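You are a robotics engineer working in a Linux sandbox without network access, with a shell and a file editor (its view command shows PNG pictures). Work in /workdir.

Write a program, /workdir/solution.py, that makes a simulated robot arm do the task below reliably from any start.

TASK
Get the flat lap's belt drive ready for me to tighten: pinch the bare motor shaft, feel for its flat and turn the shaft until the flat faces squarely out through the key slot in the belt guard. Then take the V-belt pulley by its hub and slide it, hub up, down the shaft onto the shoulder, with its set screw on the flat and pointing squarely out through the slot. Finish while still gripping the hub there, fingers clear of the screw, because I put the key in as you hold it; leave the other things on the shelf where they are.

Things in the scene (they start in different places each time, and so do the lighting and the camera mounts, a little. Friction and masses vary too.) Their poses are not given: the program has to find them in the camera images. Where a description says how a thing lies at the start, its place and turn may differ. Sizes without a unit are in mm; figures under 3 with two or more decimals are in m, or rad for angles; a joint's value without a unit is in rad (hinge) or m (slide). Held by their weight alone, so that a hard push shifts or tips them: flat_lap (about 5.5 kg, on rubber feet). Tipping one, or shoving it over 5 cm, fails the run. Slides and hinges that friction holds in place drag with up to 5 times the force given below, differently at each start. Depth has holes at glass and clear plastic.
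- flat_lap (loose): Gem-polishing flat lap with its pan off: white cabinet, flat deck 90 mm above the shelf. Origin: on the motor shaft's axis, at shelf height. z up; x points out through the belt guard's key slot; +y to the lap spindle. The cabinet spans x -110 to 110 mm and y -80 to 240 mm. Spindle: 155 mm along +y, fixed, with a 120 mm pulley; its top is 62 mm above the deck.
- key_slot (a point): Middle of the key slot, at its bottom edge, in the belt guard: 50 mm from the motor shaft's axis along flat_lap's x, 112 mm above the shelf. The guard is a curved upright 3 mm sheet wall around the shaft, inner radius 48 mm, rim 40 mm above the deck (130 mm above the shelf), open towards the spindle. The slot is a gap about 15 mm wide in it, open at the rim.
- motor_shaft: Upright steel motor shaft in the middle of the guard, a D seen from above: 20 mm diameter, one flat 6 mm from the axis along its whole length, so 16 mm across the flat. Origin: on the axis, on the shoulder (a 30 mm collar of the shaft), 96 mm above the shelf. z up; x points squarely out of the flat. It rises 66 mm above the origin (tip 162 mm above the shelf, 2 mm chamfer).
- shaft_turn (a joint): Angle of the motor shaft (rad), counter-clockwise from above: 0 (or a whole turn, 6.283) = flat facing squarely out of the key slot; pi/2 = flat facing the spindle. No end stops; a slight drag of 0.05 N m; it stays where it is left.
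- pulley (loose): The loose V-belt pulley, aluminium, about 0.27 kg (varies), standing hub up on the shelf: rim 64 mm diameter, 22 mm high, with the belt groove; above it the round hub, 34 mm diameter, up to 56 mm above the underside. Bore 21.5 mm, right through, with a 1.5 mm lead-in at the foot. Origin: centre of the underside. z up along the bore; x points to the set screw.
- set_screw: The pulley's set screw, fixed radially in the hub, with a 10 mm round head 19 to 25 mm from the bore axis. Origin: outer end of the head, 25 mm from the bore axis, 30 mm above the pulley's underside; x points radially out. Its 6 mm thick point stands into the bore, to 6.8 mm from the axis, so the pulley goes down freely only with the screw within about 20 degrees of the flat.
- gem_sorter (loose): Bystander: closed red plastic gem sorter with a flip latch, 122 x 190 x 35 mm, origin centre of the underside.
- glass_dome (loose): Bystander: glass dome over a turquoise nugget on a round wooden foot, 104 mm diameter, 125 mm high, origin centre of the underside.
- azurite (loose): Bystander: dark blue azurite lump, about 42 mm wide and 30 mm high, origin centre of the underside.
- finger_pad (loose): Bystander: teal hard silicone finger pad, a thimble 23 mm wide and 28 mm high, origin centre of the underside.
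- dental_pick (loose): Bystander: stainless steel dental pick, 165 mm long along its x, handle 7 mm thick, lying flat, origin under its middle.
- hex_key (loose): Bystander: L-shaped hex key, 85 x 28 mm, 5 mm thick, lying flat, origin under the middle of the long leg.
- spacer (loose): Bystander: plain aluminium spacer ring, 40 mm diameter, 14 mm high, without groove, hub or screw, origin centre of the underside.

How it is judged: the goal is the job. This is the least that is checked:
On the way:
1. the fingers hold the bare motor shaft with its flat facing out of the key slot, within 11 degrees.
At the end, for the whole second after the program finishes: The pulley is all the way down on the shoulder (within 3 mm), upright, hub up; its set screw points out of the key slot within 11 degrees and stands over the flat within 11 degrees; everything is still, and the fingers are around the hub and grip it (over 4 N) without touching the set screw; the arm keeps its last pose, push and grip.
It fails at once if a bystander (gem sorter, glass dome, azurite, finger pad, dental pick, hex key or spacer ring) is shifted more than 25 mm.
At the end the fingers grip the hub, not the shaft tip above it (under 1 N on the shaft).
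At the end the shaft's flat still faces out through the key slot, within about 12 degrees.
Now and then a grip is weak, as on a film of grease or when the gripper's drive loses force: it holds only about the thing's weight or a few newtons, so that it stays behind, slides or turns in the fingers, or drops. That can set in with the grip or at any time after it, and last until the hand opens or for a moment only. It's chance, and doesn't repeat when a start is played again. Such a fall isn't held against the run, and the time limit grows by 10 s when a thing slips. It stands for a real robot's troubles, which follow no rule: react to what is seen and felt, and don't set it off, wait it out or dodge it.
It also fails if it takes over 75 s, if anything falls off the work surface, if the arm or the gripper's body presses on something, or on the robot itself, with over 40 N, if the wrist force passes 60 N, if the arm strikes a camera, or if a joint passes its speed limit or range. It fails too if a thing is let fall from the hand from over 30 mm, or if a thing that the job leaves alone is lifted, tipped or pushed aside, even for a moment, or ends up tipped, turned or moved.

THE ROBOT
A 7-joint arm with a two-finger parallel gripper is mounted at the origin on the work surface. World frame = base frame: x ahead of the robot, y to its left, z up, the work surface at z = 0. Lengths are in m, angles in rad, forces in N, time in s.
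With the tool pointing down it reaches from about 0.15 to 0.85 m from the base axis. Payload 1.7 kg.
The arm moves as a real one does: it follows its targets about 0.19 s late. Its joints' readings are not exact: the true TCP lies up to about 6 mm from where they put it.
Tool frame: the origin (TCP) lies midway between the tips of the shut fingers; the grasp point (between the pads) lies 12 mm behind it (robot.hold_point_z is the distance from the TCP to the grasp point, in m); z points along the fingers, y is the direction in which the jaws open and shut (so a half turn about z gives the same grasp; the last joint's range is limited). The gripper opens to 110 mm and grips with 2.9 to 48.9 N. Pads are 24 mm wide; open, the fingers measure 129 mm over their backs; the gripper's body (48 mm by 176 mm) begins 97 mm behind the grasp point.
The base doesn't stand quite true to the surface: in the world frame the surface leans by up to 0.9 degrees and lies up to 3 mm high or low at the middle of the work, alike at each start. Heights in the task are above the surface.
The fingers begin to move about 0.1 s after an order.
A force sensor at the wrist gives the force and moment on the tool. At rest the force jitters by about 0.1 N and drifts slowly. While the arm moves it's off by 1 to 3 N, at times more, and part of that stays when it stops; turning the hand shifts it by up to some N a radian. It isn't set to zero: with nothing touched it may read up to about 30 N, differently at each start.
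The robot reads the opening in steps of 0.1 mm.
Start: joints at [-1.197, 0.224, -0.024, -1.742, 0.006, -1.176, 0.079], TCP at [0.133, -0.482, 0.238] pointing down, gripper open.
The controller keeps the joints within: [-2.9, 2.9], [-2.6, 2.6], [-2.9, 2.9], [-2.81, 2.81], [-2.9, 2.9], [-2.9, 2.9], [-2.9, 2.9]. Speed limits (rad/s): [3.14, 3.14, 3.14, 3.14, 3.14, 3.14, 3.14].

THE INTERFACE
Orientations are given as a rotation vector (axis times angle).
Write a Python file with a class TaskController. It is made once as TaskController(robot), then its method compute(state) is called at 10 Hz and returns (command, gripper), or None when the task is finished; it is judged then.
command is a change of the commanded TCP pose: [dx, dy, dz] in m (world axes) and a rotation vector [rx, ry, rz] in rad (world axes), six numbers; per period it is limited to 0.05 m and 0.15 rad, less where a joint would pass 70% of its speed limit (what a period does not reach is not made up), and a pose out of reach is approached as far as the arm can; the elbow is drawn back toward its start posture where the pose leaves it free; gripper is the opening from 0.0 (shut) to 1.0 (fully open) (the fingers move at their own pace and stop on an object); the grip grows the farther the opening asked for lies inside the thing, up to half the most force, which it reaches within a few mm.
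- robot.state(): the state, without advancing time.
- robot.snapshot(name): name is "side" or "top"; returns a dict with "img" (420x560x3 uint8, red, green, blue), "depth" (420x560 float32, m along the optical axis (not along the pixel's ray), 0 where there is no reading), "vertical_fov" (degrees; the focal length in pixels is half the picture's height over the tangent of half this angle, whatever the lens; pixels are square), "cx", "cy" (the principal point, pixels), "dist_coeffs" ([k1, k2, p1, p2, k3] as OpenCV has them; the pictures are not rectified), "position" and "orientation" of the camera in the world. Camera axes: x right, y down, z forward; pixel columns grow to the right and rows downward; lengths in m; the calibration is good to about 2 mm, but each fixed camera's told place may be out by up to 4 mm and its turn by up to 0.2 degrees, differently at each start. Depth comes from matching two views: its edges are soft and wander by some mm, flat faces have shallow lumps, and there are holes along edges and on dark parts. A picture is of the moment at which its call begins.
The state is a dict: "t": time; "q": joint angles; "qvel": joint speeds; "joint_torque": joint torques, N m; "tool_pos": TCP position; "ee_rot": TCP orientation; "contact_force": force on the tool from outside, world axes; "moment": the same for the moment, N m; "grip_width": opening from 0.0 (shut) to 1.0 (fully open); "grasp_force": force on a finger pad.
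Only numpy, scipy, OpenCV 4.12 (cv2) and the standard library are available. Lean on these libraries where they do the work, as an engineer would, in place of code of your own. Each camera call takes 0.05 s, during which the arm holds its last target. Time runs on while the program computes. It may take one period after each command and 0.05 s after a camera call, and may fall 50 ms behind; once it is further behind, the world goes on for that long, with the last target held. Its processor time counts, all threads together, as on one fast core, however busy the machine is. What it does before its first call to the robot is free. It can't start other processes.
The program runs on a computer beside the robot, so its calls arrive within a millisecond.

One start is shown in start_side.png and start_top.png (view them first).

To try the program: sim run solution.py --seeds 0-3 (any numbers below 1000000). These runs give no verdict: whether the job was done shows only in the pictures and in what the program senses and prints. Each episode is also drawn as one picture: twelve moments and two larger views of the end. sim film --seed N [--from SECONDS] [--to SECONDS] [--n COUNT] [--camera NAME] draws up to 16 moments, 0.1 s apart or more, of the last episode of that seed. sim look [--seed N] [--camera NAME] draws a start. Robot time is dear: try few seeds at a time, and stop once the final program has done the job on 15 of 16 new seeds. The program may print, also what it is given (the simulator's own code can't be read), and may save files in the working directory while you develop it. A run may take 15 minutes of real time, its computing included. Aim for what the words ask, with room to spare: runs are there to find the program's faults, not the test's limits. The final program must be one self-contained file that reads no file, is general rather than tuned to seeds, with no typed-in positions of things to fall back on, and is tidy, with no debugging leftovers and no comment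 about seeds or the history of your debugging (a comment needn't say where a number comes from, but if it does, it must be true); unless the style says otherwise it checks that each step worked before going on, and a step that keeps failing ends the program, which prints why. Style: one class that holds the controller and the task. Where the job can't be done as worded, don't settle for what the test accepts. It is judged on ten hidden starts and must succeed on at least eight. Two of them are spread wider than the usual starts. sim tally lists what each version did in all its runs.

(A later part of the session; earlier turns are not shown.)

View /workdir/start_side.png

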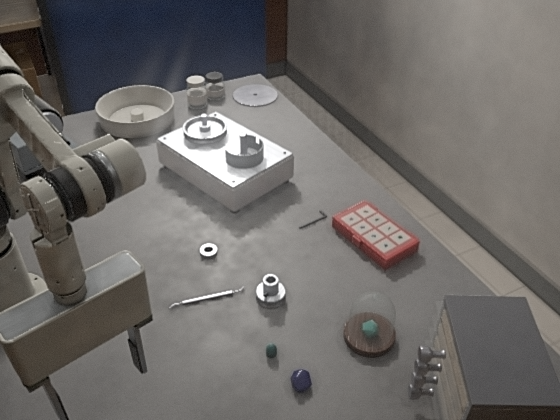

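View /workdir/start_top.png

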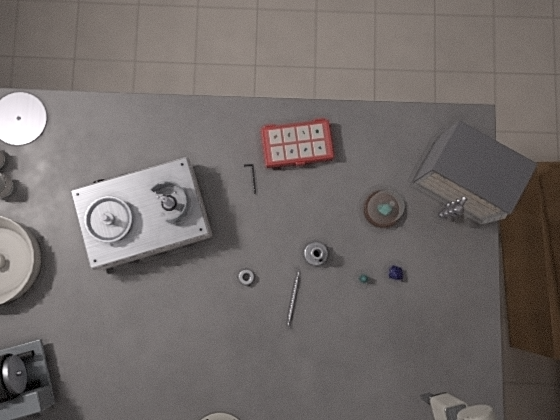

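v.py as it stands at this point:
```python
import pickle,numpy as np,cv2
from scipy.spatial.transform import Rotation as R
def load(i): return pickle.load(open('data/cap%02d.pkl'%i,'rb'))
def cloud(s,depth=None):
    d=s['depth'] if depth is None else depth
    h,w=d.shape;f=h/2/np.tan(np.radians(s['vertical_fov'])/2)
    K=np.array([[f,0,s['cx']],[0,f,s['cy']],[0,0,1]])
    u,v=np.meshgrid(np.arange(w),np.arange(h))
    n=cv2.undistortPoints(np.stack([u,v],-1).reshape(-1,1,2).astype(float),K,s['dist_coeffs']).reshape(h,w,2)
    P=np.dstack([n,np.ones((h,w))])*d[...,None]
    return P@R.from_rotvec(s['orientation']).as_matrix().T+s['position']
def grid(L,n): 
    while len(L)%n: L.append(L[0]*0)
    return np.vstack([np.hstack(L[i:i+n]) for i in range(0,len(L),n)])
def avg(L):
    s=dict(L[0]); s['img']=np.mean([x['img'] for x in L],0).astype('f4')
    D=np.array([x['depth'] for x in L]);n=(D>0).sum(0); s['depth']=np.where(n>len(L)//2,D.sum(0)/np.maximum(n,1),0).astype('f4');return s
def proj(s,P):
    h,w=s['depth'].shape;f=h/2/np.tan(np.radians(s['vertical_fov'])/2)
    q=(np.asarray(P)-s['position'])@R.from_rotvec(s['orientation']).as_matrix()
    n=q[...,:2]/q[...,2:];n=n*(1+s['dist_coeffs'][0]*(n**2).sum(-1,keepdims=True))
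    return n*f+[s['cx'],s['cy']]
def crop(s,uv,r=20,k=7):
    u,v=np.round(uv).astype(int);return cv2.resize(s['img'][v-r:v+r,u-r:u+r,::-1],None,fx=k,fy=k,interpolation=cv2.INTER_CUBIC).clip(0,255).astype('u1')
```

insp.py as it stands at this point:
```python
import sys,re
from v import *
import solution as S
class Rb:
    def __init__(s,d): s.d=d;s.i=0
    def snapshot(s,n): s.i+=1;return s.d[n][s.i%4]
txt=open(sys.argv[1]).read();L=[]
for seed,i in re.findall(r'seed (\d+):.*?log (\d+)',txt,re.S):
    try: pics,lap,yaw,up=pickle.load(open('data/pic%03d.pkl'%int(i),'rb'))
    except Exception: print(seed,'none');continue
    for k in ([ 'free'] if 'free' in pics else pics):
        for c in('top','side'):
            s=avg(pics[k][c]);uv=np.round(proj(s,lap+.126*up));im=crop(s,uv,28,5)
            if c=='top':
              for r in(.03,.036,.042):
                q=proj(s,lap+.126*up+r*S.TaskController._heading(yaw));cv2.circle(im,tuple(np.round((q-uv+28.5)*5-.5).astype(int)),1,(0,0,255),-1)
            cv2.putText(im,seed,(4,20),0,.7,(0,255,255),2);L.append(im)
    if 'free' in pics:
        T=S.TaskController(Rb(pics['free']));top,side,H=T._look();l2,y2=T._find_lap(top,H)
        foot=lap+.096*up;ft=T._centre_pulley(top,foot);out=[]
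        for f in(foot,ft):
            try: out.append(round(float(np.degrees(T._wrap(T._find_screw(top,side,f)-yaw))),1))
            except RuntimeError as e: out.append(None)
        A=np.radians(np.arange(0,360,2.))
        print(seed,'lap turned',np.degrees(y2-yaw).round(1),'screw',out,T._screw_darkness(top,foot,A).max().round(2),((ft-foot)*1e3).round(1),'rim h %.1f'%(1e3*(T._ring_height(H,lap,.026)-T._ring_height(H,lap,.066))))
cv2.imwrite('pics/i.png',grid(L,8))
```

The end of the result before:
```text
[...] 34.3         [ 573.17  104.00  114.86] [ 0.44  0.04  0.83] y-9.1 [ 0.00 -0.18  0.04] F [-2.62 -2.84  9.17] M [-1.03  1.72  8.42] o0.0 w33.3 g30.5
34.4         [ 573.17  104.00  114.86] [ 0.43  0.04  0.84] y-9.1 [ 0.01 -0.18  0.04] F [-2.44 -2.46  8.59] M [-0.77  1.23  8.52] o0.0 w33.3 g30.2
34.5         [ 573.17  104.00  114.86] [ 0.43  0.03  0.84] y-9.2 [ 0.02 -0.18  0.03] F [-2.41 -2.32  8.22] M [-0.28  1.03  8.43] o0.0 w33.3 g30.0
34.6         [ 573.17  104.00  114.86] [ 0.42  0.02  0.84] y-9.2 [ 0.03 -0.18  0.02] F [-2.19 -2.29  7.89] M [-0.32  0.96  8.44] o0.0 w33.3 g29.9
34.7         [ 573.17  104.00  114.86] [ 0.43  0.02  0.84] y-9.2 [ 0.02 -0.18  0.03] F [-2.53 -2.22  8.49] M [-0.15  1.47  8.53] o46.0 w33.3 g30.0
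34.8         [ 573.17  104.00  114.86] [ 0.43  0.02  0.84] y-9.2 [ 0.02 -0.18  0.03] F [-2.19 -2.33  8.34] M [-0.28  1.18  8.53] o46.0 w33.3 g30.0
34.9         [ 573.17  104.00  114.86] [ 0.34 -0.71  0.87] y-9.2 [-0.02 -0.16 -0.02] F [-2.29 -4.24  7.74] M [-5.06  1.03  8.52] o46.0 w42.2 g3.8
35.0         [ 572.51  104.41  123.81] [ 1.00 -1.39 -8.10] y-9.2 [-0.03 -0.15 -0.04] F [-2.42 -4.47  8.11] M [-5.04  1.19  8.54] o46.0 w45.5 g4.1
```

```bash
cd /workdir; cat > e3.py <<'E'

_T=TaskController
class TaskController(_T):
    def _peek(s,tag):
        s.opening=WIDE_OPENING;yield from s._await_fingers();yield from s._travel(*s.lookout);yield from s._settle()
        f,sc=s._find_pulley(*s._look());print(tag,(f*1e3).round(1),round(np.degrees(sc),1))
    def _set_flat(s):
        s.opening = WIDE_OPENING;yield from s._wait(5);yield from s._lower(s.base + PINCH_Z * s.up, speed=0.05, limit=10.0)
        for o in(-np.pi/3,0,np.pi/3): yield from s._pinch(s.slot_yaw+o)
        s.opening = WIDE_OPENING;yield from s._await_fingers()
    def _fit_pulley(s,seen,screw):
        print('first',(seen*1e3).round(1),round(np.degrees(screw),1))
        foot=seen+s.base-s.lap;yaw,_=s._plan_grip(foot,screw)
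        cw=yaw-np.copysign(np.pi/2,yaw-s._bearing(foot))
        for h,y in((CENTRING_H,cw),(GRIP_H,yaw)):
            yield from s._travel(foot+(HUB_H+.012)*s.up,y);yield from s._settle();yield from s._lower(foot+h*s.up,.05,8);yield from s._settle();yield from s._grip_hub()
            yield from s._peek('after %.3f'%h)
        return 'seated'
E
cat solution.py e3.py > exp.py; sim run exp.py --seeds 2,3,7 || sim run exp.py --seeds 2-3
python3 - <<'E'
import re
from v import *
L=[]
for seed,i in re.findall(r'seed (\d+):.*?log (\d+)',open('o1.txt').read(),re.S):
    pics,lap,yaw,up=pickle.load(open('data/pic%03d.pkl'%int(i),'rb'))
    for k in('held','free'):
        s=avg(pics[k]['side']);im=crop(s,np.round(proj(s,lap+.126*up)),24,8);cv2.putText(im,seed+k,(4,20),0,.7,(0,255,255),2);L.append(im)
cv2.imwrite('pics/i.png',grid(L,4))
E
```

View /workdir/pics/i.png

```text
seed 2: ran (31.28 s, 0.28 s of it while the program computed)
  peaks (forces smoothed over 0.04 s; joint_speed as a share of its limit): {'wrist_N': 17.41, 'joint_speed': 0.43}
  printed:
    first [ 620.  -273.6   -6. ] 343.3
    after 0.042 [ 620.1 -273.4   -5.9] 343.4
    after 0.030 [ 619.9 -275.2   -5.9] 343.8
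     29.5 s  the pulley is on the shoulder, held by its hub, its screw facing the slot
seed 3: ran (31.39 s, 0.29 s of it while the program computed)
  peaks (forces smoothed over 0.04 s; joint_speed as a share of its limit): {'wrist_N': 11.13, 'joint_speed': 0.4}
  printed:
    first [ 622.9 -294.5    1.5] 145.6
    after 0.042 [ 621.5 -292.9    1.5] 144.0
    after 0.030 [ 619.9 -294.1    1.5] 145.1
     29.6 s  the pulley is on the shoulder, held by its hub, its screw facing the slot
seed 7: ran (31.23 s, 0.33 s of it while the program computed)
  peaks (forces smoothed over 0.04 s; joint_speed as a share of its limit): {'wrist_N': 12.54, 'joint_speed': 0.45}
  printed:
    first [ 617.1 -202.3   -2.7] 249.1
    after 0.042 [ 617.1 -202.4   -2.8] 248.3
    after 0.030 [ 616.4 -202.3   -2.8] 249.9
     29.4 s  the pulley is on the shoulder, held by its hub, its screw facing the slot
seed 2 drawn, picture: /workdir/pics/film_36_2.png
seed 3 drawn, picture: /workdir/pics/film_36_3.png
seed 7 drawn, picture: /workdir/pics/film_36_7.png
3 run
```

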